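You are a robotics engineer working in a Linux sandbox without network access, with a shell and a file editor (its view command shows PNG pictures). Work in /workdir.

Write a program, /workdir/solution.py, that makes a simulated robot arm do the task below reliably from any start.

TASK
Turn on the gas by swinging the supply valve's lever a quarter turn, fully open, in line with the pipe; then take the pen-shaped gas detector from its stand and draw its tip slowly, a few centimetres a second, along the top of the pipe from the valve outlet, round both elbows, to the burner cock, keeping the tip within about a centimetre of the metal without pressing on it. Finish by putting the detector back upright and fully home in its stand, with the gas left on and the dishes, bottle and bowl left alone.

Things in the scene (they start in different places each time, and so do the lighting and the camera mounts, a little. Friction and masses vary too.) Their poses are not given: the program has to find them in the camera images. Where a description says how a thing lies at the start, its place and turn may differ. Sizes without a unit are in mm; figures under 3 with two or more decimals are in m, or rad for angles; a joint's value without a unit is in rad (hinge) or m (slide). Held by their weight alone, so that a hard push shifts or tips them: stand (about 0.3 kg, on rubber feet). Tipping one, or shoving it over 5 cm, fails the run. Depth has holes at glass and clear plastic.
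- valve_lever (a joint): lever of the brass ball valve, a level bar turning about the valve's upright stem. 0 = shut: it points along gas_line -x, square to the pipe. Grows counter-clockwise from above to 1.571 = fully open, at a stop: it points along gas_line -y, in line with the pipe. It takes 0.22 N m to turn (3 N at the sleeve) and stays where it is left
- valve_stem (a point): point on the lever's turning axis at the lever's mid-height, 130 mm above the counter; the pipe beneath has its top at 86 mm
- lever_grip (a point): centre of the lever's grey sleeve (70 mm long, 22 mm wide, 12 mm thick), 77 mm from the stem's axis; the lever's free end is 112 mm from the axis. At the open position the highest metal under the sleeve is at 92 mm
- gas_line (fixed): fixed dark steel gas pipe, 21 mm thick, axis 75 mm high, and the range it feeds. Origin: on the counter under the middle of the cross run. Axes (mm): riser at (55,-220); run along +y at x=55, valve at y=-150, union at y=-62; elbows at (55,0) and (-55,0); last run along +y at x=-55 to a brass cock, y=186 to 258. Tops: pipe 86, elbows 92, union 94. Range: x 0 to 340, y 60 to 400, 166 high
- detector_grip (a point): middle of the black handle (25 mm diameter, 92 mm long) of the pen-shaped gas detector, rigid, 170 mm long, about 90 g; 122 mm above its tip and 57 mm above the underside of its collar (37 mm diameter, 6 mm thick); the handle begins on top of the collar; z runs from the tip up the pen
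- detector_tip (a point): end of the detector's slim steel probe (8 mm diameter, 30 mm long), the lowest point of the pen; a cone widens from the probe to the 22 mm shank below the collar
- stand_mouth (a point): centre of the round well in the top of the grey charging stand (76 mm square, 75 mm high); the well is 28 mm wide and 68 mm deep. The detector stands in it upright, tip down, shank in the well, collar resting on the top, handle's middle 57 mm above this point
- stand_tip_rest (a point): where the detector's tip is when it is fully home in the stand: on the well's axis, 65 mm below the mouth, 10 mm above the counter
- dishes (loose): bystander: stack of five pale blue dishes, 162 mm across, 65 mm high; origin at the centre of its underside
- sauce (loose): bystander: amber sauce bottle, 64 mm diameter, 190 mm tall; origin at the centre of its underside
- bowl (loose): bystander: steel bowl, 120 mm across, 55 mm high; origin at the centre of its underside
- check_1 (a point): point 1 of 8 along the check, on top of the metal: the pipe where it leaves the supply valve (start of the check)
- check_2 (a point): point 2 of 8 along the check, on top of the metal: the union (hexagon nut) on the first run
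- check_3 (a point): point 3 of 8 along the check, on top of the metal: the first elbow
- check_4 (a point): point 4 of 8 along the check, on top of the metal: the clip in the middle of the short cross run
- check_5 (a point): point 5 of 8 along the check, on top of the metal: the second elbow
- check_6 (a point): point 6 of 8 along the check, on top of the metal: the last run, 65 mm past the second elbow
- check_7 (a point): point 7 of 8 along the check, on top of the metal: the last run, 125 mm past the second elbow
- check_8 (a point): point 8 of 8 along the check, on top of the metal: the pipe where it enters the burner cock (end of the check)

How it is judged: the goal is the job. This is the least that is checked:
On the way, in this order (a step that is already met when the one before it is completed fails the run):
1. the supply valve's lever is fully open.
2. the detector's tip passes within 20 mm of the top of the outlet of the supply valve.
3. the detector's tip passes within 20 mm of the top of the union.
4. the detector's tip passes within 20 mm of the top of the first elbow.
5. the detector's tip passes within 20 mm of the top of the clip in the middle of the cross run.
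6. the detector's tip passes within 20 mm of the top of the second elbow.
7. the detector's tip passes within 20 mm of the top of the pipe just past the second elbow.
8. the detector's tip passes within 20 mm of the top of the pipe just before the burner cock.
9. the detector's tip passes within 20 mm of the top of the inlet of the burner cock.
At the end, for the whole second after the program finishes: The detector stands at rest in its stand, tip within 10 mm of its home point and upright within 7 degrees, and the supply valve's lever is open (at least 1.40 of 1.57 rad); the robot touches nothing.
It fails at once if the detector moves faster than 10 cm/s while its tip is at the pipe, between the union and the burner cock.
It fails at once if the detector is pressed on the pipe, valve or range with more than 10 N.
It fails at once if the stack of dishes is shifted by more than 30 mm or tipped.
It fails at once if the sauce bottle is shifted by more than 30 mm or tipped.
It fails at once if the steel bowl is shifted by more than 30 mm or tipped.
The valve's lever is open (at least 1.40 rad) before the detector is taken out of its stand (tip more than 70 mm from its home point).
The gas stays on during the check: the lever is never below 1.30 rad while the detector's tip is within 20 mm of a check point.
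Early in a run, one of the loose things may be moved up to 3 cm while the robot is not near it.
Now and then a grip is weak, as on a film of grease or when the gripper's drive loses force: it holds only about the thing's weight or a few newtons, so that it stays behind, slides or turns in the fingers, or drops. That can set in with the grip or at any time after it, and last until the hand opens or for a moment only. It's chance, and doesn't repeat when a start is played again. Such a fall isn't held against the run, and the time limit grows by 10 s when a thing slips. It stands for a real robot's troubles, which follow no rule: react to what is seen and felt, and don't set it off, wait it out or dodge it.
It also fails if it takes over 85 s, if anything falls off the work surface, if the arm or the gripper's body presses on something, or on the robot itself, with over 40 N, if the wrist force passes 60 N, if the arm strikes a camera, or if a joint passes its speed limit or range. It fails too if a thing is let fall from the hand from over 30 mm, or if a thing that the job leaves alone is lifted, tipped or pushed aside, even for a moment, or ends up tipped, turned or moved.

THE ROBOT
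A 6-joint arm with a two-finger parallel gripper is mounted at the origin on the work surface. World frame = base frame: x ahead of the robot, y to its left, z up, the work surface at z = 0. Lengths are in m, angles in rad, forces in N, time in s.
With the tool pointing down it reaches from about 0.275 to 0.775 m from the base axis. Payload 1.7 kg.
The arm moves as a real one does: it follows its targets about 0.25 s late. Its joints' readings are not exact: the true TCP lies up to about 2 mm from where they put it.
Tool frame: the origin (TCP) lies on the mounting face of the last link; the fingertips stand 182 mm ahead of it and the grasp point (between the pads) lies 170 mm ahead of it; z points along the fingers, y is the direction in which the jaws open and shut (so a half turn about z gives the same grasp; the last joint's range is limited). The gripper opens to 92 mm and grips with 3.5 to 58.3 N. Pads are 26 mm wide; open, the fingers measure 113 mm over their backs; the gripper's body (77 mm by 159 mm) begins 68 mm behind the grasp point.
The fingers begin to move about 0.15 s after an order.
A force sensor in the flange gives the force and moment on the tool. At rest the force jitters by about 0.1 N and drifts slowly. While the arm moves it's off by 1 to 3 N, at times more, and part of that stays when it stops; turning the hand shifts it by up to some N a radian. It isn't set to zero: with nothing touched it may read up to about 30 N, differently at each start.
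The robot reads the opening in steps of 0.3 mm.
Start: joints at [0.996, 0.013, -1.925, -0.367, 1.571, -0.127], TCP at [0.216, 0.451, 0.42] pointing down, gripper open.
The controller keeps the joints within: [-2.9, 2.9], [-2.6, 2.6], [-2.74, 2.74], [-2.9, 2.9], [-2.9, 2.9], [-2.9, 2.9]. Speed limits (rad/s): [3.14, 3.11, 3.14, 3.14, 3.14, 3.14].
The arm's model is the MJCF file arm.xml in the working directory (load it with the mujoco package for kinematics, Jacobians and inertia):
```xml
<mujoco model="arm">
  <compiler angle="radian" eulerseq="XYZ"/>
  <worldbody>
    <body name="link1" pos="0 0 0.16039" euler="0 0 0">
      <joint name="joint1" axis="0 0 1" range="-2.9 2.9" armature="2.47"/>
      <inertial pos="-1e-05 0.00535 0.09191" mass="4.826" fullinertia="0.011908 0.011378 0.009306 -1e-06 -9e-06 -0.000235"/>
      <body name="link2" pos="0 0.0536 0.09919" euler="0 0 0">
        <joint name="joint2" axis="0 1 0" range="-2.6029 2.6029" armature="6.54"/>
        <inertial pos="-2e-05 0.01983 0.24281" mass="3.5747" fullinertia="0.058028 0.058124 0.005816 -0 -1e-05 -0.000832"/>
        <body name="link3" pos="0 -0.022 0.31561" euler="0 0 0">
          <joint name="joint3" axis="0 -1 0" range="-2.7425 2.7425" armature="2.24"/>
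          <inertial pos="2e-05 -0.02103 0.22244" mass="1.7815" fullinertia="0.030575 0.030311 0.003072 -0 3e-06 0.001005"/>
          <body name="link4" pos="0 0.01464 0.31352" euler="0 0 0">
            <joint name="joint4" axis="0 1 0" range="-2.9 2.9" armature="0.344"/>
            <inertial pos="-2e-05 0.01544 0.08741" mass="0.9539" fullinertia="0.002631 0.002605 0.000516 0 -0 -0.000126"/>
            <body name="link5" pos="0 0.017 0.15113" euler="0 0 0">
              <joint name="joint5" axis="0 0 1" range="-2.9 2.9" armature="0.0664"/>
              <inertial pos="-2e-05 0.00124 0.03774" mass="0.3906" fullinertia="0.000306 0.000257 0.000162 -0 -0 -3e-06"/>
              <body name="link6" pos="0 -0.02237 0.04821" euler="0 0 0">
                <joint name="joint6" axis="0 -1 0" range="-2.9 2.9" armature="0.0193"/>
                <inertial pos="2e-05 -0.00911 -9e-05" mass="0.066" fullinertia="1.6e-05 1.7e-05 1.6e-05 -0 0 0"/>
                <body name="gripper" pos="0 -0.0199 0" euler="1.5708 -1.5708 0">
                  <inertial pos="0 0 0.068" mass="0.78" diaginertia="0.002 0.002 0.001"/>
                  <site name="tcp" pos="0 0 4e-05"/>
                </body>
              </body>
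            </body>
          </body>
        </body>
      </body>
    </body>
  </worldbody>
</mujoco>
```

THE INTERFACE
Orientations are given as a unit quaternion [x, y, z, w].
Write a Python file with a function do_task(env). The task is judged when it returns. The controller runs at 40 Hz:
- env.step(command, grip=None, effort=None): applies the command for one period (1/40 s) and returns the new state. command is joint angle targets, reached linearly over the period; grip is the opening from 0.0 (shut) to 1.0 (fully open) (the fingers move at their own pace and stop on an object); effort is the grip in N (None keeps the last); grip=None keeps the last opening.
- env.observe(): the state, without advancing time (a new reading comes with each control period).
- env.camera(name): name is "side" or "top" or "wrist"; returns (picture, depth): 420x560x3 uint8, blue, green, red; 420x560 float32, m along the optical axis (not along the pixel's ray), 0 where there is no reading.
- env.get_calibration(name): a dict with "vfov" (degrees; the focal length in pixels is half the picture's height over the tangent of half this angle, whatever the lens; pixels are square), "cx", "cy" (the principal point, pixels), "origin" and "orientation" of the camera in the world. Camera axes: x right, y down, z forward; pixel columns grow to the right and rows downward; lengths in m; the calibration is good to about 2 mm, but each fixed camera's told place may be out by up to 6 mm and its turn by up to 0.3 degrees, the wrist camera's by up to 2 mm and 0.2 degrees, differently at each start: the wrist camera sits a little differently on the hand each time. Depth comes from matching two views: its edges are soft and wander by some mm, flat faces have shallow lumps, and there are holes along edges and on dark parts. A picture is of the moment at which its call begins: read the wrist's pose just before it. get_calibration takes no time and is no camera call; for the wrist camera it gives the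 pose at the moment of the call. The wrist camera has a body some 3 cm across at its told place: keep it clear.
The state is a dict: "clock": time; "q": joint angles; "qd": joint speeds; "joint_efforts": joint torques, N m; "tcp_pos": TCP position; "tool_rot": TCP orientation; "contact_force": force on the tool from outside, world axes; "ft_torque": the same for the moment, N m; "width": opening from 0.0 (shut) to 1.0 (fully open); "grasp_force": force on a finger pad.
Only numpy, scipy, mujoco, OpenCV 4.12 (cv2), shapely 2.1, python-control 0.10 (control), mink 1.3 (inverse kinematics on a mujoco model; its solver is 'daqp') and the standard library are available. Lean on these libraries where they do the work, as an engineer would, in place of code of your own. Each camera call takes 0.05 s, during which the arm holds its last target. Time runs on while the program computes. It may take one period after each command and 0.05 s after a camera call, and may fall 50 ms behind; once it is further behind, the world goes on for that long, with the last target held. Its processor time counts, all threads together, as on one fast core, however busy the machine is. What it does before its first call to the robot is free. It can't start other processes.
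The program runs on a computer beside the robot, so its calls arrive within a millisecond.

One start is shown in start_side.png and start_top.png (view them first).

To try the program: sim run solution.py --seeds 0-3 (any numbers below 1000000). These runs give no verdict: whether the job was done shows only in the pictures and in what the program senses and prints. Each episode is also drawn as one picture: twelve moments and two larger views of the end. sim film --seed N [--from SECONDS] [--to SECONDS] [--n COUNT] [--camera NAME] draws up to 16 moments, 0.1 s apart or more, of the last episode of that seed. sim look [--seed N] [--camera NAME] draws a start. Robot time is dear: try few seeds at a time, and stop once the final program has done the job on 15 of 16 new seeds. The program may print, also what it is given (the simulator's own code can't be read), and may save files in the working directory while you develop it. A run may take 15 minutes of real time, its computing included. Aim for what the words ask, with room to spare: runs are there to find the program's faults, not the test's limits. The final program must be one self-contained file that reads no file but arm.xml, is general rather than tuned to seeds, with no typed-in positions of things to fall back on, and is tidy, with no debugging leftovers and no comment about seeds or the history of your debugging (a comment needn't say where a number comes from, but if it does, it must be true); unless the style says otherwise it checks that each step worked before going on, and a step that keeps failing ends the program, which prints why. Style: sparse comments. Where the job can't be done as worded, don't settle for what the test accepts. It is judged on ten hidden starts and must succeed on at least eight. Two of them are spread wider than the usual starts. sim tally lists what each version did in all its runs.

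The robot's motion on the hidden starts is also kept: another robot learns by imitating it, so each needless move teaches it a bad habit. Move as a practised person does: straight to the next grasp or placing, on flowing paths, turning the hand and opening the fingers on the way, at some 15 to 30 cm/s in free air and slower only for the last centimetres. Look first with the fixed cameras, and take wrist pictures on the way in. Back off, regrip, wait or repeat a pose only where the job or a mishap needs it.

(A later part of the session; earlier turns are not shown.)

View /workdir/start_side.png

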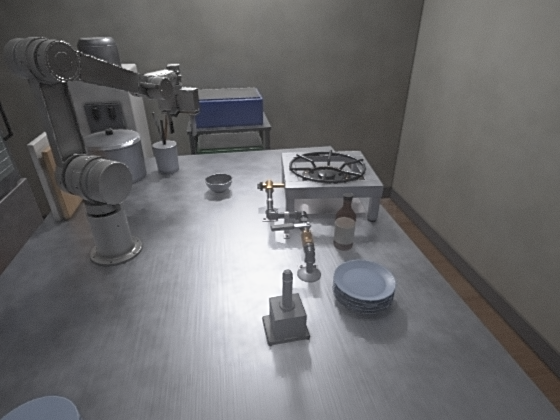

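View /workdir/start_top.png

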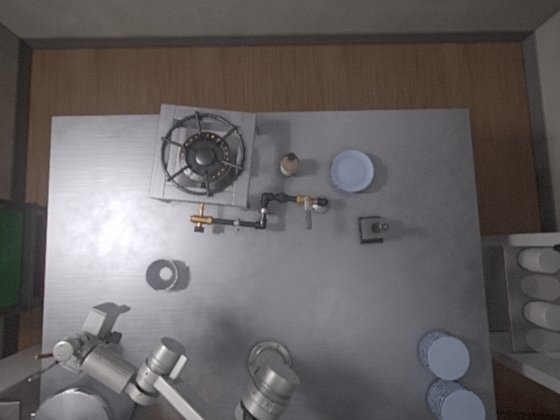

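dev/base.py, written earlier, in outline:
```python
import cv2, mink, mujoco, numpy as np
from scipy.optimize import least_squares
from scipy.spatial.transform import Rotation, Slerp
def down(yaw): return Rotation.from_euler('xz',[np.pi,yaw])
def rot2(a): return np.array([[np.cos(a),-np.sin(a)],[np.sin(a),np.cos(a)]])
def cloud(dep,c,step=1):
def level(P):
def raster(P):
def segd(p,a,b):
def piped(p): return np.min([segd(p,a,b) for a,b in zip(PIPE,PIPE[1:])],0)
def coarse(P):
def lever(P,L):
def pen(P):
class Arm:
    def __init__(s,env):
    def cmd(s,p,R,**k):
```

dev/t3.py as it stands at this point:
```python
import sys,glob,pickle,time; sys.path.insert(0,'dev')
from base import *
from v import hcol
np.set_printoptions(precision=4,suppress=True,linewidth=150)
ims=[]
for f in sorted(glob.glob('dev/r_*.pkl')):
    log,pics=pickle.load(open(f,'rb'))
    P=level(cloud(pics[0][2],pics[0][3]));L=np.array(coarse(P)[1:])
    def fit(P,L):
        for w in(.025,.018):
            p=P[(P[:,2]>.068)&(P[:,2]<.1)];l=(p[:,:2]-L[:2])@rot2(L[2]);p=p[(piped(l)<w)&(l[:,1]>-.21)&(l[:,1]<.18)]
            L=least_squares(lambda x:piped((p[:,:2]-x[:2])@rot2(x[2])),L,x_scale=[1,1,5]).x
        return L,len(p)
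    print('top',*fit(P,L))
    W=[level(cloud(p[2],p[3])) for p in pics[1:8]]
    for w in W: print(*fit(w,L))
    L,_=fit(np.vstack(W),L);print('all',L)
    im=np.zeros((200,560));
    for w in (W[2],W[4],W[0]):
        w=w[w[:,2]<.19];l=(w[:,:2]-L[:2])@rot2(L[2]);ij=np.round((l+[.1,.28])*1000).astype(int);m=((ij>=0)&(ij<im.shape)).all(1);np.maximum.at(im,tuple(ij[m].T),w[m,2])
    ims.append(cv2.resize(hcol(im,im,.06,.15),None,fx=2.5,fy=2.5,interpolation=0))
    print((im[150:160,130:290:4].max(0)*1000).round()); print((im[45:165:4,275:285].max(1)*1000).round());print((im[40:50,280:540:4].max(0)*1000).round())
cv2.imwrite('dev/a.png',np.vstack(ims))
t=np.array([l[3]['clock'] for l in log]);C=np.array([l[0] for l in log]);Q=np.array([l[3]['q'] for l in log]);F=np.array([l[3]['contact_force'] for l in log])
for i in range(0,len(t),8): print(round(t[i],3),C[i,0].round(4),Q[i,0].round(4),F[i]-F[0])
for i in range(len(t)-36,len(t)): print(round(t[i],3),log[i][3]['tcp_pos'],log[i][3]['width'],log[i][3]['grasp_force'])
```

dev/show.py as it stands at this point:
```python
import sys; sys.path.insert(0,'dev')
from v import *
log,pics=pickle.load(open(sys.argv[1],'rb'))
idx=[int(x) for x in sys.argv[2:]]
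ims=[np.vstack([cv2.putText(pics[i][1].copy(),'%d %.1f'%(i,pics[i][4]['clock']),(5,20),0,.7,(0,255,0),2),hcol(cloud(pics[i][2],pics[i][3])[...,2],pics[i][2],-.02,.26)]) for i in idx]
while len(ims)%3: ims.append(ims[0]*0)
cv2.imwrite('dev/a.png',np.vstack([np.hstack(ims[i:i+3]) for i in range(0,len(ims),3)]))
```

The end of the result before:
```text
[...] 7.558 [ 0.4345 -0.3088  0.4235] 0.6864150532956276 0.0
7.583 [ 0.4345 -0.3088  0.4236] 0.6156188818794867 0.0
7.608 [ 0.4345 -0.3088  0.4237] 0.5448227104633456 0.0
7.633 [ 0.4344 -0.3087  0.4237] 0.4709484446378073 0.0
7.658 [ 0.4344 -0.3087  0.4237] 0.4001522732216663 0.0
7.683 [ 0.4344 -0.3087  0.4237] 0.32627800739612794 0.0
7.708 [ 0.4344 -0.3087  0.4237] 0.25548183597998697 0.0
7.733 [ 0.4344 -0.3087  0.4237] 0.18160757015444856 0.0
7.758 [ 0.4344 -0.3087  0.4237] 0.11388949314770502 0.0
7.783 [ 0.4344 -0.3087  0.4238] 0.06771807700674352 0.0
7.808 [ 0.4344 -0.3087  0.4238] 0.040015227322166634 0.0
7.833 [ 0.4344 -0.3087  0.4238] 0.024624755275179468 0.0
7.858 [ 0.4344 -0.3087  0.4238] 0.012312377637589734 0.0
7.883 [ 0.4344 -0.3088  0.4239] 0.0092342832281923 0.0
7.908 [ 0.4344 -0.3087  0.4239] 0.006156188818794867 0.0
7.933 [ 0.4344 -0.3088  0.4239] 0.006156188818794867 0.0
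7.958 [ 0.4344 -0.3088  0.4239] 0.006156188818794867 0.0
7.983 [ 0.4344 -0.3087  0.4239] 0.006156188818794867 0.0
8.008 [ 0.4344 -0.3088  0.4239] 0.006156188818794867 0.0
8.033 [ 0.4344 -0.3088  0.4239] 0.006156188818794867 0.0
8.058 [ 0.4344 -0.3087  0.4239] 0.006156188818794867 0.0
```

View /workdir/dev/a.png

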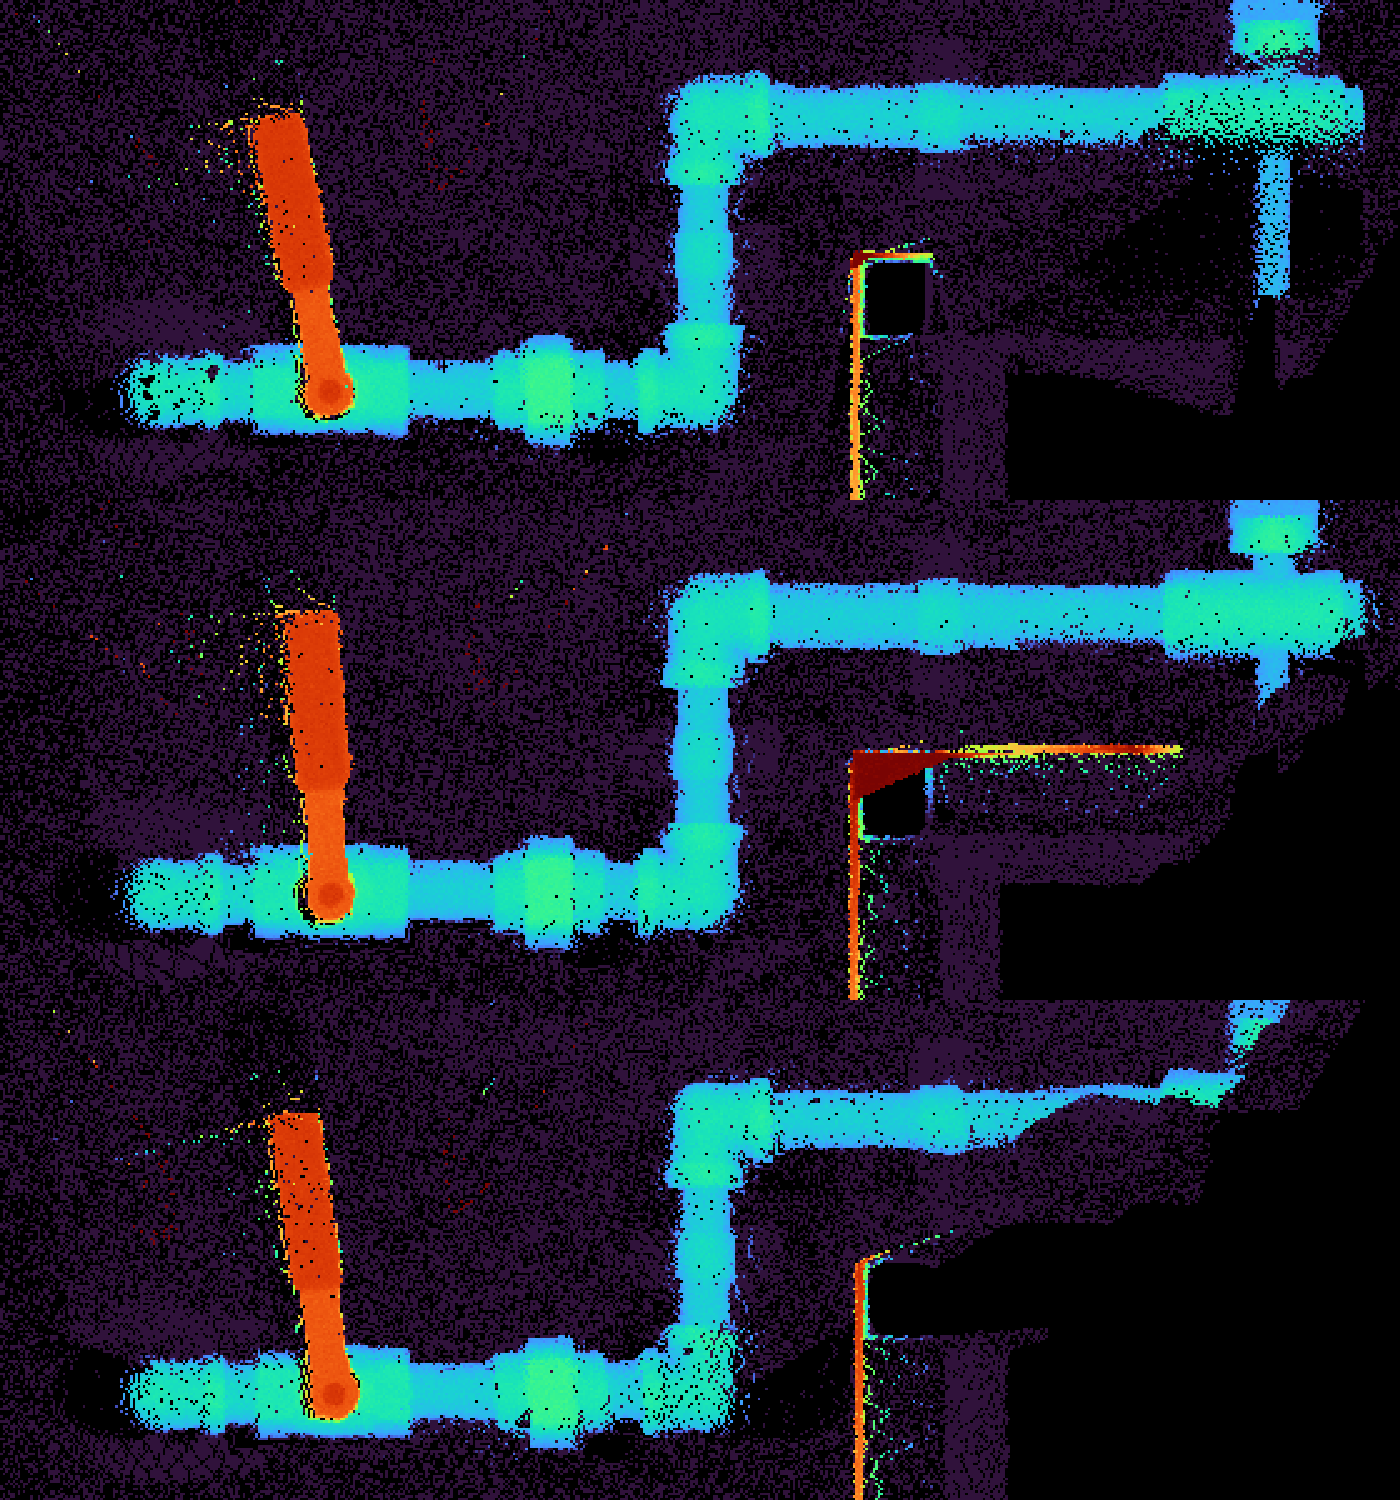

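```bash
cd /workdir; cat > dev/t4.py <<'E'
import sys,glob,pickle,time; sys.path.insert(0,'dev')
from base import *
import matplotlib.pyplot as plt
np.set_printoptions(precision=4,suppress=True,linewidth=150)
# arclength from riser
ST=np.array([(0,15.5),(27,10.5),(39,16),(102,10.5),(137,16),(149,19),(167,16),(181,10.5),(195,16),(246,10.5),(267,13),(283,10.5),(304,16),(356,10.5),(414,13),(434,10.5),(516,16)])/1000
S0=np.r_[0,np.cumsum(np.linalg.norm(np.diff(PIPE,axis=0),axis=1))]
def near(l):
    A=PIPE[:-1];D=np.diff(PIPE,axis=0);n=np.linalg.norm(D,axis=1);D=D/n[:,None]
    r=l[:,None]-A;t=np.clip((r*D).sum(2),0,n);d=np.linalg.norm(r-t[...,None]*D,axis=2);k=d.argmin(1);i=np.arange(len(l))
    return d[i,k],S0[k]+t[i,k]
def fit(P,L,zmin):
    P=P[(P[:,2]>zmin)&(P[:,2]<.1)];x=np.r_[L,0]
    for w in(.025,.02):
        d,s=near((P[:,:2]-x[:2])@rot2(x[2]));m=(d<w)&(s>.02)&(s<.53);p=P[m];s=s[m];k=max(1,len(p)//1200);p=p[::k];s=s[::k]
        rad=ST[np.searchsorted(ST[:,0],s)-1,1]
        r=least_squares(lambda x:np.hypot(near((p[:,:2]-x[:2])@rot2(x[2]))[0],p[:,2]-.075-x[3])-rad,x,x_scale=[1,1,5,1],loss='soft_l1',f_scale=.001,max_nfev=10);x=r.x
    return x,len(p),np.median(abs(r.fun)).round(4)
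fig,ax=plt.subplots(3,4,figsize=(16,13))
for j,f in enumerate(sorted(glob.glob('dev/r_*.pkl'))):
    log,pics=pickle.load(open(f,'rb'))
    P=level(cloud(pics[0][2],pics[0][3]));L=np.array(coarse(P)[1:]);pn=np.array(pen(P)[0][1:])
    print('top',*fit(P,L,.07))
    W=[level(cloud(p[2],p[3])) for p in pics[2:9]]
    for w in W[:6]:
        t=time.process_time();print(*fit(w,L,.07),'|',*fit(w,L,.079),round(time.process_time()-t,3))
    for k in (5,6):
        w=W[k];w=w[(np.hypot(*(w[:,:2]-pn).T)<.06)&(w[:,2]<.2)];c=w[w[:,2]>.175,:2].mean(0);top=w[abs(w[:,2]-.075)<.003]
        print('pen',pn,c,w[w[:,2]>.172,:2].mean(0),cv2.minAreaRect(top[:,:2].astype(np.float32)*1000))
        ax[j,(k-5)*2].plot(np.hypot(*(w[:,:2]-c).T),w[:,2],',');ax[j,(k-5)*2+1].scatter(*(w[:,:2]-c).T,c=w[:,2],s=2)
plt.tight_layout();plt.savefig('dev/a.png')
E
python dev/t4.py
```

View /workdir/dev/a.png

```text
top [ 0.5202  0.0335 -0.25   -0.0006] 786 0.0018
[ 0.5118  0.0293 -0.251   0.    ] 1331 0.0006 | [ 0.5117  0.0295 -0.2504  0.    ] 1403 0.0006 0.235
[ 0.5119  0.0301 -0.2571 -0.0001] 1243 0.0008 | [ 0.5119  0.0303 -0.257  -0.0001] 1243 0.0007 0.19
[ 0.5133  0.031  -0.2559  0.0001] 1216 0.0008 | [ 0.5133  0.031  -0.2562  0.0001] 1241 0.0008 0.073
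[ 0.5138  0.0315 -0.2514  0.0001] 1227 0.0008 | [ 0.5141  0.0314 -0.2542  0.0001] 1258 0.0008 0.071
[ 0.5148  0.0316 -0.254   0.0001] 1311 0.0009 | [ 0.5147  0.0312 -0.2543  0.0001] 1201 0.0009 0.062
[ 0.5169  0.0318 -0.261   0.0009] 1725 0.0007 | [ 0.5172  0.0319 -0.2626  0.001 ] 1525 0.0008 0.051
pen [ 0.4325 -0.3121] [ 0.4296 -0.316 ] [ 0.4298 -0.3155] ((427.0623779296875, -322.4048767089844), (75.95579528808594, 83.50738525390625), 1.9179859161376953)
pen [ 0.4325 -0.3121] [ 0.4291 -0.3173] [ 0.4294 -0.3168] ((427.78228759765625, -319.2982482910156), (75.0456314086914, 77.17916870117188), 1.290453314781189)
top [ 0.5759  0.1595  0.1032 -0.0005] 739 0.002
[ 0.5771  0.1494  0.0907 -0.0006] 1253 0.0007 | [ 0.5768  0.1495  0.0889 -0.0006] 1267 0.0007 0.252
[ 0.5779  0.15    0.0876 -0.0004] 1220 0.0007 | [ 0.5779  0.15    0.0872 -0.0004] 1210 0.0007 0.199
[ 0.5794  0.1512  0.0891 -0.0003] 1228 0.0007 | [ 0.5794  0.1511  0.0877 -0.0003] 1243 0.0008 0.076
[ 0.5803  0.1514  0.0905 -0.0002] 1271 0.0008 | [ 0.5805  0.1511  0.0889 -0.0003] 1292 0.0008 0.082
[ 0.5813  0.151   0.0847 -0.0001] 1275 0.0009 | [ 0.5811  0.1509  0.0869 -0.0002] 1285 0.0009 0.073
[0.5775 0.1575 0.1047 0.    ] 0 nan | [0.5775 0.1575 0.1047 0.    ] 0 nan 0.008
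pen [ 0.58   -0.3413] [ 0.5808 -0.3458] [ 0.5807 -0.3452] ((578.9810791015625, -350.33184814453125), (78.13247680664062, 72.5985107421875), 79.62377166748047)
pen [ 0.58   -0.3413] [ 0.5803 -0.349 ] [ 0.5804 -0.3485] ((580.3745727539062, -351.11297607421875), (75.40474700927734, 75.29023742675781), 79.66214752197266)
top [ 0.6284  0.0468 -0.2233 -0.0007] 720 0.0019
[ 0.6195  0.043  -0.2217 -0.0002] 1216 0.0007 | [ 0.6195  0.0435 -0.2189 -0.0003] 1292 0.0007 0.253
[ 0.6198  0.0442 -0.2302 -0.0002] 1282 0.0007 | [ 0.6198  0.0444 -0.2301 -0.0002] 1287 0.0006 0.186
[ 0.6207  0.0453 -0.2302  0.    ] 1225 0.0007 | [ 0.6208  0.0454 -0.2303 -0.    ] 1242 0.0007 0.069
[ 0.6216  0.0462 -0.2258 -0.    ] 1223 0.0008 | [ 0.6218  0.046  -0.227  -0.0001] 1250 0.0008 0.074
[ 0.623   0.0458 -0.2314  0.0002] 1291 0.0008 | [ 0.6232  0.0455 -0.2335  0.0001] 1318 0.0008 0.068
[ 0.6281  0.0767 -0.2177 -0.0004] 2 0.0001 | [0.5708 0.0569 0.0566 0.    ] 73 0.0008 0.026
pen [ 0.4344 -0.3088] [ 0.4278 -0.3099] [ 0.4284 -0.3092] ((425.7286071777344, -312.83648681640625), (76.87024688720703, 77.7562026977539), 88.84552764892578)
pen [ 0.4344 -0.3088] [ 0.4277 -0.3116] [ 0.428 -0.311] ((426.56622314453125, -313.0067443847656), (76.1876220703125, 74.91107177734375), 89.52850341796875)
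numpy/_core/fromnumeric.py:3860: RuntimeWarning: Mean of empty slice.
  return _methods._mean(a, axis=axis, dtype=dtype,
numpy/_core/_methods.py:144: RuntimeWarning: invalid value encountered in scalar divide
  ret = ret.dtype.type(ret / rcount)
```

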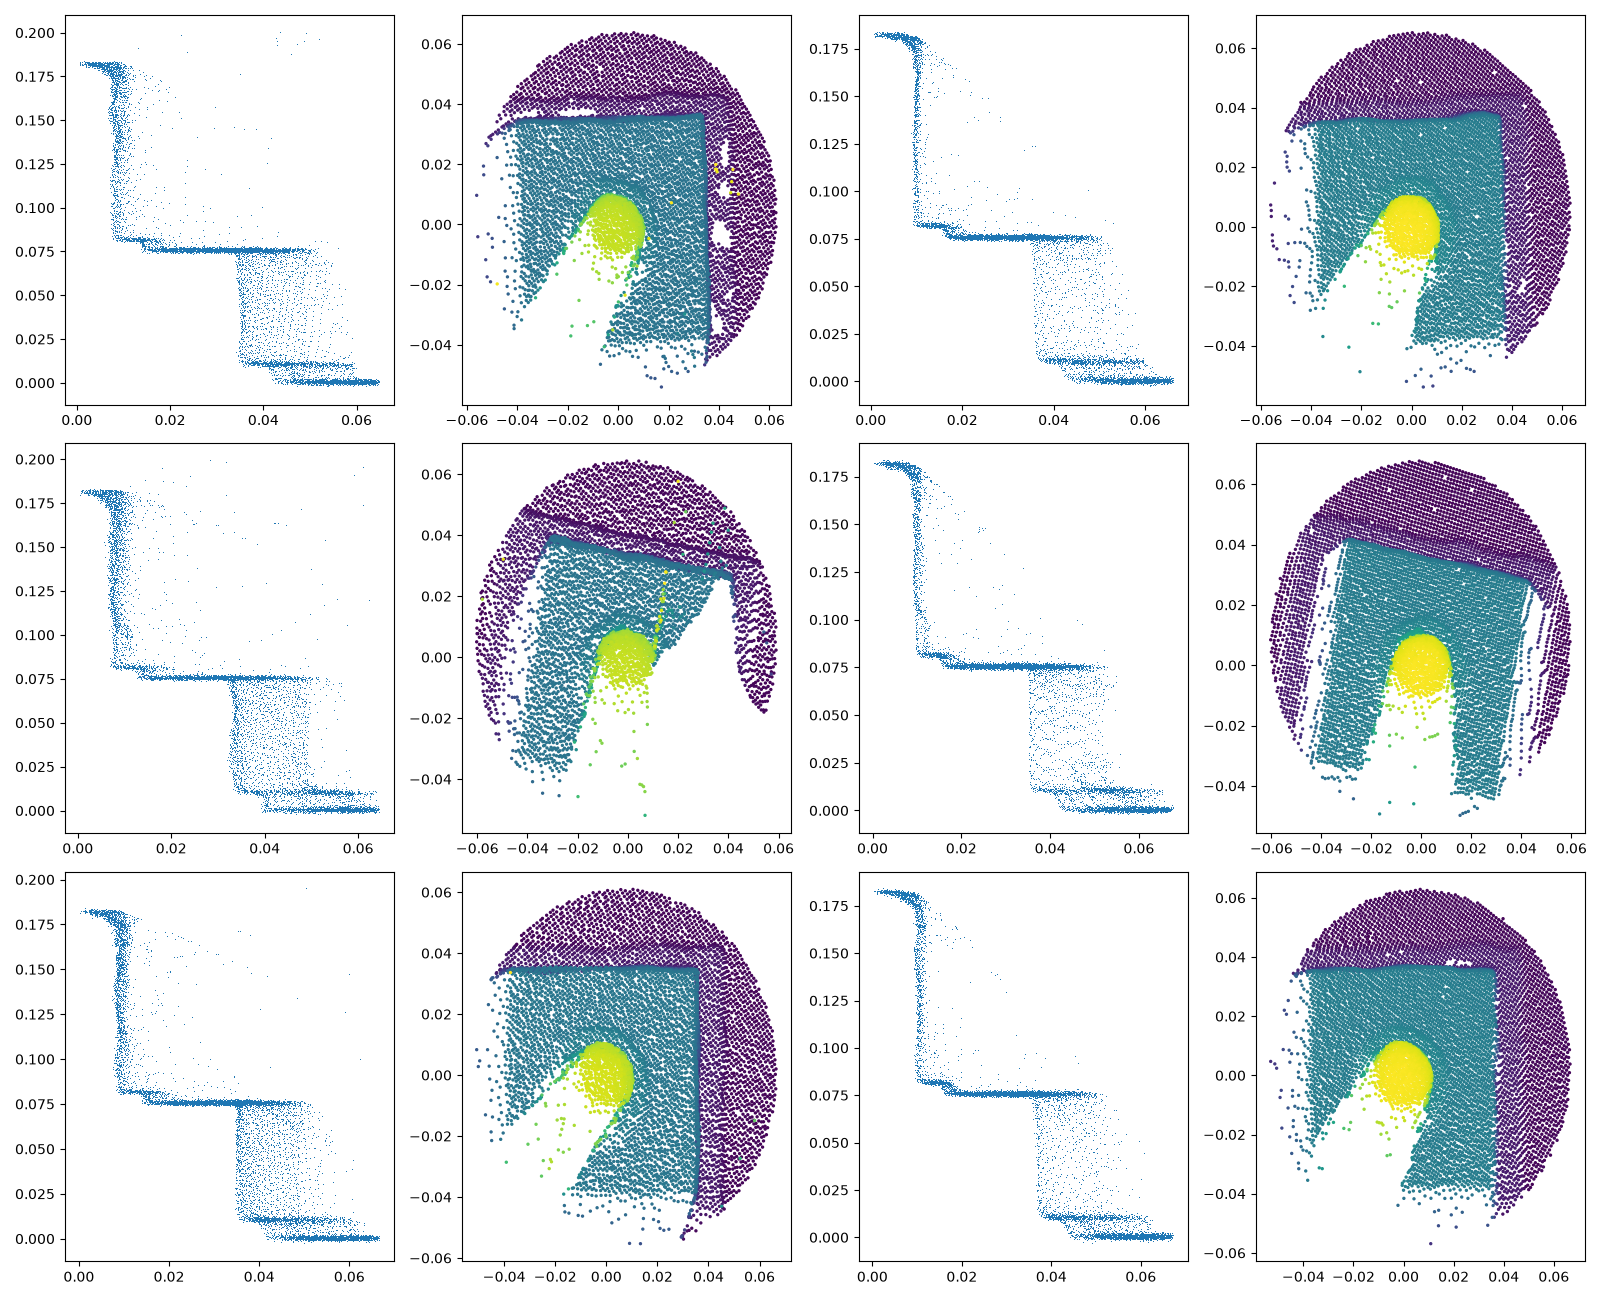

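```bash
cd /workdir; cat > solution.py <<'E'
"""Open the gas valve, draw the detector along the pipe, and put it back in its stand."""
import cv2
import mink
import mujoco
import numpy as np
import shapely
from scipy import ndimage
from scipy.interpolate import BSpline
from scipy.optimize import least_squares
from scipy.spatial.transform import Rotation

DT = 1 / 40
UP = np.array([0.0, 0.0, 1.0])
GRASP_AHEAD = 0.170
FULL_OPENING = 0.092
READY_OPENING = 0.058
FAST, NEAR, SLOW, TRACE = 0.28, 0.12, 0.04, 0.035
ACCELERATION = 0.7
TURN_RADIUS = 0.14  # path length that a radian of turning counts as

# Gas line, in its own frame. Fittings: (distance from the riser at which it begins, radius).
PIPE = shapely.LineString([(0.055, -0.22), (0.055, 0), (-0.055, 0), (-0.055, 0.258)])
PIPE_HEIGHT = 0.075
FITTINGS = np.array([(0, 15.5), (27, 10.5), (39, 16), (102, 10.5), (137, 16), (149, 19), (167, 16),
                     (181, 10.5), (195, 16.5), (246, 10.5), (267, 13), (283, 10.5), (304, 16.5),
                     (356, 10.5), (414, 13), (434, 10.5), (516, 16)]) / 1000
CHECK_FROM, CHECK_TO = 0.105, 0.514
TIP_GAP = 0.005
STEM = np.array([0.055, -0.150])
LEVER_RADIUS, LEVER_HEIGHT, LEVER_OPEN = 0.077, 0.133, np.pi / 2

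# Detector outline: (radius, height above the tip).
PEN = shapely.Polygon(np.array([(-20, 0), (4, 0), (4, 30), (11, 45), (11, 65), (18.5, 65), (18.5, 71), (12.5, 71),
                                (12.5, 165), (10.5, 170), (6, 172), (-20, 172)]) / 1000)
PEN_GRIP, PEN_TOP = 0.122, 0.172
STAND_TOP, TIP_REST = 0.075, 0.010


class Failure(Exception):
    pass


class Field:
    """A function of the plane, tabulated for fast lookup."""

    def __init__(self, function, low, high, cell):
        self.low, self.cell = np.array(low), cell
        x, y = np.mgrid[low[0]:high[0]:cell, low[1]:high[1]:cell]
        self.table = function(shapely.points(x, y))

    def __call__(self, xy):
        return ndimage.map_coordinates(self.table, ((xy - self.low) / self.cell).T, order=1, mode="nearest")


pipe_distance = Field(PIPE.distance, (-0.11, -0.28), (0.11, 0.31), 0.001)
pipe_station = Field(PIPE.project, (-0.11, -0.28), (0.11, 0.31), 0.001)
pen_distance = Field(lambda p: PEN.boundary.distance(p) * np.where(PEN.contains(p), -1, 1),
                     (0, -0.05), (0.06, 0.22), 0.0005)


def pipe_radius(station):
    return FITTINGS[np.searchsorted(FITTINGS[:, 0], station, "right") - 1, 1]


def turn(angle):
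    return np.array([[np.cos(angle), -np.sin(angle)], [np.sin(angle), np.cos(angle)]])


def wrap(angle):
    return (angle + np.pi) % (2 * np.pi) - np.pi


def hand_axes(yaw, pitch):
    """Hand frame: x to the camera's side, y across the jaws, z from the fingers to the wrist."""
    return Rotation.from_euler("ZY", [yaw, pitch]).as_matrix()


def thin(points, count):
    return points[::max(1, len(points) // count)]


def fit(residual, guess, scale):
    return least_squares(residual, guess, x_scale=scale, loss="cauchy", f_scale=0.002, max_nfev=12, ftol=1e-3).x


# ---------------------------------------------------------------- seeing

def point_cloud(depth, calibration, stride):
    focal = depth.shape[0] / 2 / np.tan(np.radians(calibration["vfov"]) / 2)
    rows, cols = np.nonzero(depth[::stride, ::stride])
    rows, cols = rows * stride, cols * stride
    rays = np.c_[(cols - calibration["cx"]) / focal, (rows - calibration["cy"]) / focal, np.ones(len(rows))]
    axes = Rotation.from_quat(calibration["orientation"]).as_matrix()
    return (rays * depth[rows, cols, None]) @ axes.T + calibration["origin"]


def levelled(points):
    """Takes out the camera's error in height and tilt, using the counter."""
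    floor = thin(points[(abs(points[:, 2]) < 0.02) & (points[:, 0] > 0.15)], 2000)
    if len(floor) < 200:
        return points
    for _ in range(3):
        terms = np.c_[floor[:, :2], np.ones(len(floor))]
        plane = np.linalg.lstsq(terms, floor[:, 2], rcond=None)[0]
        error = floor[:, 2] - terms @ plane
        floor = floor[abs(error) < 2.5 * error.std()]
    return points - np.outer(points[:, :2] @ plane[:2] + plane[2], UP)


def between(points, low, high):
    return points[(points[:, 2] > low) & (points[:, 2] < high)]


def around(points, centre, inner, outer):
    radius = np.hypot(*(points[:, :2] - centre[:2]).T)
    return points[(radius >= inner) & (radius < outer)]


MAP_CELL, MAP_CORNER, MAP_SHAPE = 0.005, np.array([0.0, -0.8]), (220, 320)


def plan_view(points):
    cells = np.floor((points[:, :2] - MAP_CORNER) / MAP_CELL).astype(int)
    view = np.zeros(MAP_SHAPE, np.float32)
    view[tuple(cells[((cells >= 0) & (cells < MAP_SHAPE)).all(1)].T)] = 1
    return view


def map_point(cell):
    return MAP_CORNER + (np.array(cell) + 0.5) * MAP_CELL


class GasLine:
    def __init__(self, points):
        half = 60
        grid = np.mgrid[-half:half + 1, -half:half + 1].reshape(2, -1).T * MAP_CELL
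        distance = pipe_distance(grid).reshape(2 * half + 1, -1)
        template = np.float32((distance < 0.01) - 0.6 * ((distance > 0.02) & (distance < 0.036)))
        view = np.pad(plan_view(between(points, 0.062, 0.105)), half)
        matches = []
        for degrees in range(-64, 65, 4):
            turned = cv2.warpAffine(template, cv2.getRotationMatrix2D((half, half), degrees, 1), template.shape)
            _, score, _, cell = cv2.minMaxLoc(cv2.matchTemplate(view, turned, cv2.TM_CCORR))
            matches.append((score, cell[::-1], degrees))
        score, cell, degrees = max(matches)
        if score < 0.5 * (template > 0).sum():
            raise Failure("the gas line is not in the picture")
        self.origin, self.yaw = map_point(cell), np.radians(degrees)
        self.refine(points)

    def local(self, points):
        return (points[:, :2] - self.origin) @ turn(self.yaw)

    def world(self, xy):
        return xy @ turn(self.yaw).T + self.origin

    def refine(self, points):
        points = between(points, 0.072, 0.100)
        for margin in (0.028, 0.020):
            xy = self.local(points)
            station = pipe_station(xy)
            keep = (pipe_distance(xy) < margin) & (station > 0.02) & (station < 0.53)
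            if keep.sum() < 300:
                return
            near, radius = thin(points[keep], 800), pipe_radius(thin(station[keep], 800))

            def residual(x):
                across = pipe_distance((near[:, :2] - x[:2]) @ turn(x[2]))
                return np.hypot(across, near[:, 2] - PIPE_HEIGHT) - radius

            x = fit(residual, np.r_[self.origin, self.yaw], [1, 1, 6])
            self.origin, self.yaw = x[:2], x[2]

    def lever_angle(self, points, least=20):
        sleeve = around(between(points, 0.128, 0.146), self.world(STEM), 0.045, 0.108)
        xy = STEM - self.local(sleeve)
        angles = np.arctan2(xy[:, 1], xy[:, 0])
        angles = angles[(angles > -0.35) & (angles < LEVER_OPEN + 0.35)]
        return np.mean(np.percentile(angles, [25, 75])) if len(angles) >= least else None

    def lever_pose(self, angle, height=LEVER_HEIGHT):
        return np.r_[self.world(STEM - turn(angle)[:, 0] * LEVER_RADIUS), height, self.yaw + angle, 0]

    def tip_path(self, start):
        stations = np.linspace(start, CHECK_TO, max(3, int((CHECK_TO - start) / 0.004)))
        xy = shapely.get_coordinates(PIPE.interpolate(stations))
        radius = pipe_radius(stations[:, None] + np.linspace(-0.008, 0.008, 5)).max(1)
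        return np.c_[self.world(xy), PIPE_HEIGHT + TIP_GAP + ndimage.uniform_filter1d(radius, 3)]


def pen_error(points, tip, axis):
    """Signed distance of each point from the detector's surface."""
    along = (points - tip) @ axis
    across = np.linalg.norm(points - tip - np.outer(along, axis), axis=1)
    return pen_distance(np.c_[across, along])


def find_stand(points):
    """The detector in its stand: a slim top with a level shelf round it."""
    labels, count = ndimage.label(ndimage.binary_dilation(plan_view(between(points, 0.155, 0.195))))
    best, best_share = None, 0.6
    for cell in ndimage.center_of_mass(labels > 0, labels, range(1, count + 1)):
        shelf = around(points, map_point(cell), 0.020, 0.036)[:, 2]
        share = np.mean(abs(shelf - STAND_TOP) < 0.01) if len(shelf) > 20 else 0
        if share > best_share:
            best, best_share = map_point(cell), share
    return best


def standing_pen(points, guess):
    """Where the axis of the detector in its stand is, from close by."""
    points = around(between(points, STAND_TOP + 0.01, TIP_REST + PEN_TOP + 0.005), guess, 0, 0.06)
    top = between(points, TIP_REST + PEN_TOP - 0.012, 1)
    if len(top) < 40:
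        return None
    centre = np.median(top[:, :2], axis=0)
    points = thin(around(points, centre, 0, 0.022), 500)
    centre = fit(lambda x: pen_error(points, np.r_[x, TIP_REST], UP), centre, 1)
    return centre if np.mean(abs(pen_error(points, np.r_[centre, TIP_REST], UP)) < 0.003) > 0.7 else None


# ---------------------------------------------------------------- moving

class Arm:
    """Moves the grasp point. A pose is (x, y, z, yaw, pitch); a route is a list of (pose, speed)."""

    def __init__(self, env):
        model = mujoco.MjModel.from_xml_path("arm.xml")
        self.configuration = mink.Configuration(model)
        self.task = mink.FrameTask("tcp", "site", position_cost=1.0, orientation_cost=0.3)
        self.limits = [mink.ConfigurationLimit(model, min_distance_from_limits=0.03)]
        self.env = env
        self.state = env.observe()
        self.configuration.update(self.state["q"])
        position, axes = self.hand()
        self.pose = np.r_[position, np.arctan2(-axes[0, 1], axes[1, 1]), 0]
        self.speed = 0.0
        self.grip, self.effort = 1.0, 20.0
        self.halt()

    def hand(self):
        axes = Rotation.from_quat(self.state["tool_rot"]).as_matrix() * [1, -1, -1]
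        return self.state["tcp_pos"] - GRASP_AHEAD * axes[:, 2], axes

    @property
    def opening(self):
        return self.state["width"] * FULL_OPENING

    @property
    def force(self):
        return self.state["contact_force"]

    @property
    def left(self):
        return np.interp(self.time, self.times, self.lengths[-1] - self.lengths)

    def halt(self, here=False):
        if here:
            position, axes = self.hand()
            self.pose = np.r_[position, self.pose[3] + wrap(np.arctan2(-axes[0, 1], axes[1, 1]) - self.pose[3]),
                              self.pose[4]]
        self.path, self.speed = self.pose[None], 0.0
        self.times = self.lengths = self.speeds = np.zeros(1)
        self.time, self.stamp = 0.0, self.state["clock"]

    def start(self, route):
        """Sets out from the present pose and speed on a spline that rounds the route's corners."""
        knots = np.array([np.r_[self.pose, route[0][1]]] + [np.r_[pose, speed] for pose, speed in route])
        degree = min(2, len(knots) - 1)
        spans = len(knots) - degree
        spline = BSpline(np.pad(np.arange(spans + 1.0), degree, "edge"), knots, degree)
        samples = spline(np.linspace(0, spans, max(400, 6 * spans)))
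        self.path = samples[:, :5]
        steps = np.diff(self.path, axis=0) * [1, 1, 1, TURN_RADIUS, TURN_RADIUS]
        sizes = np.linalg.norm(steps, axis=1) + 1e-9
        self.lengths = np.r_[0, np.cumsum(sizes)]
        bend = np.linalg.norm(np.diff(steps / sizes[:, None], axis=0), axis=1) / sizes[1:]
        square = np.minimum(samples[:, 5] ** 2, ACCELERATION / (np.pad(bend, 1) + 1e-9))
        square[0], square[-1] = self.speed ** 2, 0
        gain = 2 * ACCELERATION * self.lengths
        square = np.minimum.accumulate(square - gain) + gain
        square = np.minimum.accumulate((square + gain)[::-1])[::-1] - gain
        self.speeds = np.sqrt(np.maximum(square, 0))
        self.times = np.r_[0, np.cumsum(2 * sizes / (self.speeds[1:] + self.speeds[:-1] + 1e-6))]
        self.time = 0.0

    def tick(self):
        now = self.env.observe()["clock"]
        self.time += DT + np.clip(now - self.stamp, 0, 2 * DT)
        self.pose = np.array([np.interp(self.time, self.times, column) for column in self.path.T])
        self.speed = np.interp(self.time, self.times, self.speeds)
        axes = hand_axes(*self.pose[3:])
        self.task.set_target(mink.SE3.from_rotation_and_translation(
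            mink.SO3.from_matrix(axes * [1, -1, -1]), self.pose[:3] + GRASP_AHEAD * axes[:, 2]))
        for _ in range(2):
            change = mink.solve_ik(self.configuration, [self.task], 1.0, "daqp", 1e-5, limits=self.limits)
            self.configuration.integrate_inplace(change * min(1, 0.08 / (abs(change).max() + 1e-9)), 1.0)
        self.state = self.env.step(self.configuration.q, grip=self.grip, effort=self.effort)
        self.stamp = self.state["clock"]

    def arrived(self, tolerance):
        return self.left == 0 and (np.linalg.norm(self.hand()[0] - self.pose[:3]) < tolerance
                                   or self.time > self.times[-1] + 0.7)

    def run(self, left=None, tolerance=0.001, stop=lambda: False):
        """Goes on to the route's end, or until `left` metres remain. False if `stop` cut it short."""
        while not (self.arrived(tolerance) if left is None else self.left <= left):
            self.tick()
            if stop():
                return False
        return True

    def close(self, effort):
        self.grip, self.effort = 0.0, effort
        openings = []
        for _ in range(60):
            self.tick()
            openings.append(self.opening)
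            if len(openings) > 10 and openings[-4] - openings[-1] < 0.0005:
                break

    def release(self):
        clear = self.opening + 0.008
        self.grip = READY_OPENING / FULL_OPENING
        for _ in range(30):
            self.tick()
            if self.opening > clear:
                break

    def look(self, camera="wrist", stride=2):
        """World points from one picture; the hand's pose at that moment is kept in `seen_from`."""
        self.state = self.env.observe()
        self.seen_from = self.hand()
        calibration = self.env.get_calibration(camera)
        points = point_cloud(self.env.camera(camera)[1], calibration, stride)
        self.tick()
        return points


def raised(pose, height):
    return np.r_[pose[:2], height, pose[3:]]


# ---------------------------------------------------------------- the job

class Job:
    def __init__(self, env):
        self.arm = Arm(env)
        self.scene = levelled(self.arm.look("top", 1))
        self.line = GasLine(self.scene)
        self.lever = self.line.lever_angle(self.scene)
        self.stand = find_stand(self.scene)
        if self.lever is None or self.stand is None:
            raise Failure("the lever or the detector is not in the picture")

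    def lever_route(self):
        grasp = self.line.lever_pose(self.lever)
        return [(raised(grasp, 0.25), FAST), (raised(grasp, 0.17), NEAR), (grasp, SLOW)]

    def open_valve(self):
        arm, line = self.arm, self.line
        arm.grip = READY_OPENING / FULL_OPENING
        arm.start(self.lever_route())
        seen = []
        for left, keep in ((0.16, 0), (0.065, 1)):
            arm.run(left)
            points = levelled(arm.look())
            seen.append(between(points, 0.06, 0.15))
            line.refine(np.vstack(seen))
            angle = line.lever_angle(points, 100)
            print('line', arm.state['clock'], line.origin, line.yaw, angle, arm.seen_from[0])
            self.lever = self.lever if angle is None else angle
            arm.start(self.lever_route()[keep:])
        arm.run()
        arm.close(12)
        print('lever grip', arm.opening)
        rest = arm.force
        angles = np.linspace(self.lever, LEVER_OPEN + 0.015, 20)[1:]
        arm.start([(line.lever_pose(a), np.interp(LEVER_OPEN - a, [0.03, 0.3], [SLOW, 0.2])) for a in angles])
        if not arm.run(stop=lambda: np.linalg.norm(arm.force - rest) > 18):
            print('lever stop', arm.left)
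            arm.halt(here=True)
        arm.release()

    def pen_route(self, yaw):
        grasp = np.r_[self.stand, TIP_REST + PEN_GRIP, yaw, 0]
        return [(raised(grasp, 0.25), FAST), (raised(grasp, 0.19), NEAR), (grasp, SLOW)]

    def take_pen(self):
        arm = self.arm
        bearing = np.arctan2(self.stand[1], self.stand[0])
        yaw = np.clip(arm.pose[3], bearing - 1.9, bearing + 1.9)
        arm.start([(raised(arm.pose, 0.25), FAST)] + self.pen_route(yaw))
        for left, keep in ((0.15, 0), (0.075, 1)):
            arm.run(left)
            points = levelled(arm.look())
            found = standing_pen(points, self.stand)
            print('pen', self.stand, found, self.line.lever_angle(points, 100), arm.seen_from[0])
            self.stand = self.stand if found is None else found
            arm.start(self.pen_route(yaw)[keep:])
        arm.run()
        arm.close(25)
        print('pen grip', arm.opening)

    def carry(self, route):
        arm = self.arm
        yaw = arm.pose[3]
        arm.start([(np.r_[tip + PEN_GRIP * UP, yaw, 0], speed) for tip, speed in route])
        n = 0
        while not arm.arrived(0.001):
            arm.tick()
            n += 1
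            if n % 16 == 0:
                arm.look()

    def run(self):
        self.open_valve()
        self.take_pen()
        tips = self.line.tip_path(CHECK_FROM)
        home = np.r_[self.stand, TIP_REST]
        route = [(raised(home, 0.09), NEAR), (raised(home, 0.18), FAST), (raised(tips[0], 0.18), FAST), (tips[0] + 0.02 * UP, 0.06)]
        route += [(tip, TRACE) for tip in tips]
        route += [(tips[-1] + 0.03 * UP, 0.05), (tips[-1] + 0.05 * UP, 0.07), (raised(tips[-1], 0.2), FAST), (raised(home, 0.2), FAST), (raised(home, 0.10), NEAR), (raised(home, 0.07), 0.07), (home, SLOW)]
        self.carry(route)
        arm = self.arm
        arm.release()
        arm.start([(raised(arm.pose, 0.22), FAST)])
        arm.run(tolerance=0.005)
        print(self.stand, standing_pen(levelled(arm.look()), self.stand), self.line.lever_angle(levelled(arm.look('top', 1))))


def do_task(env):
    try:
        Job(env).run()
    except Failure as failure:
        print(f"Stopped: {failure}")
E
mkdir -p dev/old; mv dev/r_* dev/old; cat solution.py dev/rec.py > dev/try.py; sim run dev/try.py --seeds 0-1
```

```text
seed 0: stopped at 32.56 s: the program stopped with an error, or used up its computing time (32.56 s, 0.18 s of it while the program computed)
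  peaks (forces smoothed over 0.04 s; joint_speed as a share of its limit): {'wrist_N': 10.06, 'joint_speed': 0.42}
  printed:
    Traceback (most recent call last):
      File "/workdir/dev/try.py", line 453, in do_task
        pickle.dump((r.log,r.pics),open(f,'wb'));print('REC',f)
        ~~~~~~~~~~~^^^^^^^^^^^^^^^^^^^^^^^^^^^^^
    OSError: [Errno 27] File too large
    line 2.5833 [0.51267746 0.0306409 ] -0.25484493854171 0.16776975018801454 [ 4.08139285e-01 -2.78701585e-04  2.39141146e-01]
    line 3.1833 [0.51338066 0.03125045] -0.2531951046714433 0.19800801702789456 [ 0.44847586 -0.109998    0.22810606]
    lever grip 0.02208840548183598
    pen [ 0.4325     -0.31208333] [ 0.42717328 -0.3196379 ] 1.584626741551093 [ 0.48883631 -0.23549328  0.23752569]
    pen [ 0.42717328 -0.3196379 ] [ 0.42801478 -0.32015093] 1.585352031819879 [ 0.43730208 -0.30846899  0.23987889]
    pen grip 0.024353882967152487
    [ 0.42801478 -0.32015093] [ 0.42830721 -0.32037818] 1.6442346690529224
seed 1: stopped at 34.03 s: the program stopped with an error, or used up its computing time (34.03 s, 0.18 s of it while the program computed)
  peaks (forces smoothed over 0.04 s; joint_speed as a share of its limit): {'wrist_N': 13.87, 'joint_speed': 0.41}
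  printed:
    Traceback (most recent call last):
      File "/workdir/dev/try.py", line 453, in do_task
        pickle.dump((r.log,r.pics),open(f,'wb'));print('REC',f)
        ~~~~~~~~~~~^^^^^^^^^^^^^^^^^^^^^^^^^^^^^
    OSError: [Errno 27] File too large
    line 2.3833 [0.57877892 0.1503013 ] 0.08903545903877824 0.03176936722111241 [0.48973278 0.10400273 0.24046215]
    line 2.9833 [0.57941565 0.1510521 ] 0.08984339597002851 0.06824921969253697 [0.56258094 0.00745712 0.22861482]
    lever grip 0.02208840548183598
    pen [ 0.58    -0.34125] [ 0.57930189 -0.3518358 ] 1.5532792279014462 [ 0.61226981 -0.23207748  0.25147251]
    pen [ 0.57930189 -0.3518358 ] [ 0.58023155 -0.35217856] None [ 0.58364066 -0.33816224  0.23602448]
    pen grip 0.024353882967152487
    [ 0.58023155 -0.35217856] [ 0.57954308 -0.35239343] 1.5423402102923607
seed 0 drawn, picture: /workdir/pics/film_13_0.png
seed 1 drawn, picture: /workdir/pics/film_13_1.png
2 run
```

View /workdir/pics/film_13_0.png

```bash
cd /workdir; ls -la dev/r_*; rm dev/r_*
cat > dev/rec.py <<'E'


class _Rec:
    def __init__(s,env): s.e=env;s.log=[];s.pics=[]
    def observe(s): return s.e.observe()
    def get_calibration(s,n): return s.e.get_calibration(n)
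    def step(s,c,grip=None,effort=None):
        r=s.e.step(c,grip=grip,effort=effort);s.log.append((np.array(c),grip,effort,r));return r
    def camera(s,n):
        c=s.e.get_calibration(n);st=s.e.observe();r=s.e.camera(n);s.pics.append((n,*r,c,st));return r
_inner=do_task
def do_task(env):
    import pickle,time,os
    r=_Rec(env)
    try: _inner(r)
    finally:
        f='dev/r_%d'%(time.time()*1e4%1e9);os.mkdir(f)
        pickle.dump(r.log,open(f+'/log','wb'));print('REC',f)
        for i,p in enumerate(r.pics): pickle.dump((p[0],cv2.imencode('.jpg',p[1])[1],(p[2]*1e4).astype(np.uint16),*p[3:]),open(f+'/p%03d'%i,'wb'))
E
cat >> dev/v.py <<'E'
def load(f):
    if not f.startswith('dev'): f='dev/r_'+f
    pics=[pickle.load(open(p,'rb')) for p in sorted(glob.glob(f+'/p*'))]
    return pickle.load(open(f+'/log','rb')),[(p[0],cv2.imdecode(p[1],1),(p[2]/1e4).astype(np.float32),*p[3:]) for p in pics]
E
sed -i "s/pickle.load(open(sys.argv\[1\],'rb'))/load(sys.argv[1])/" dev/show.py
```

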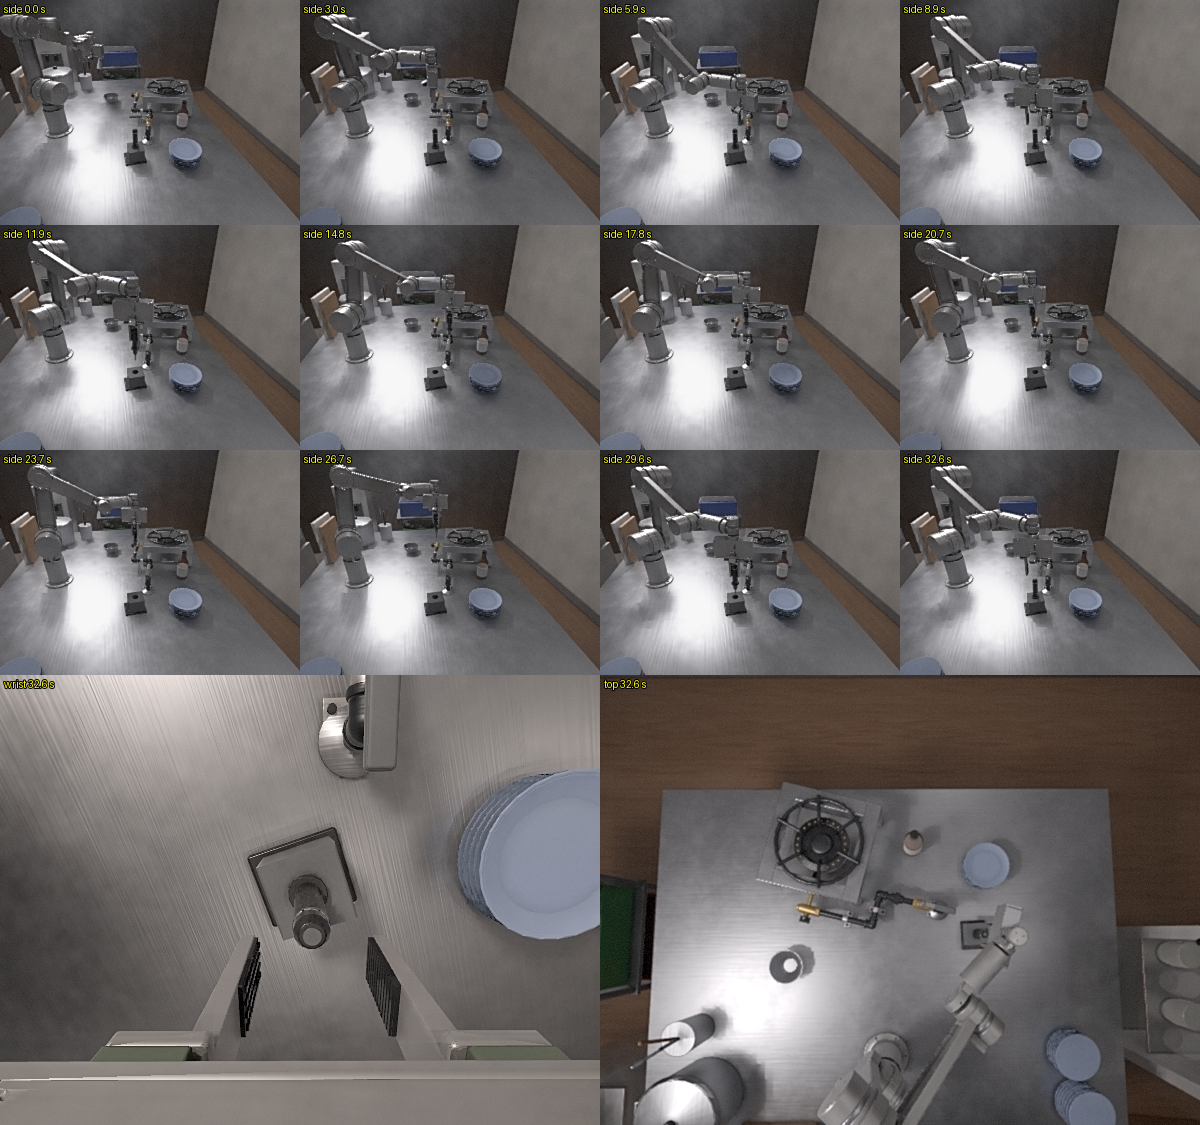

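```text
-rw-r--r-- 1 agent agent 67108864 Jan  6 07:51 dev/r_218719294.pkl
-rw-r--r-- 1 agent agent 67108864 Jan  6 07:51 dev/r_218771631.pkl
```

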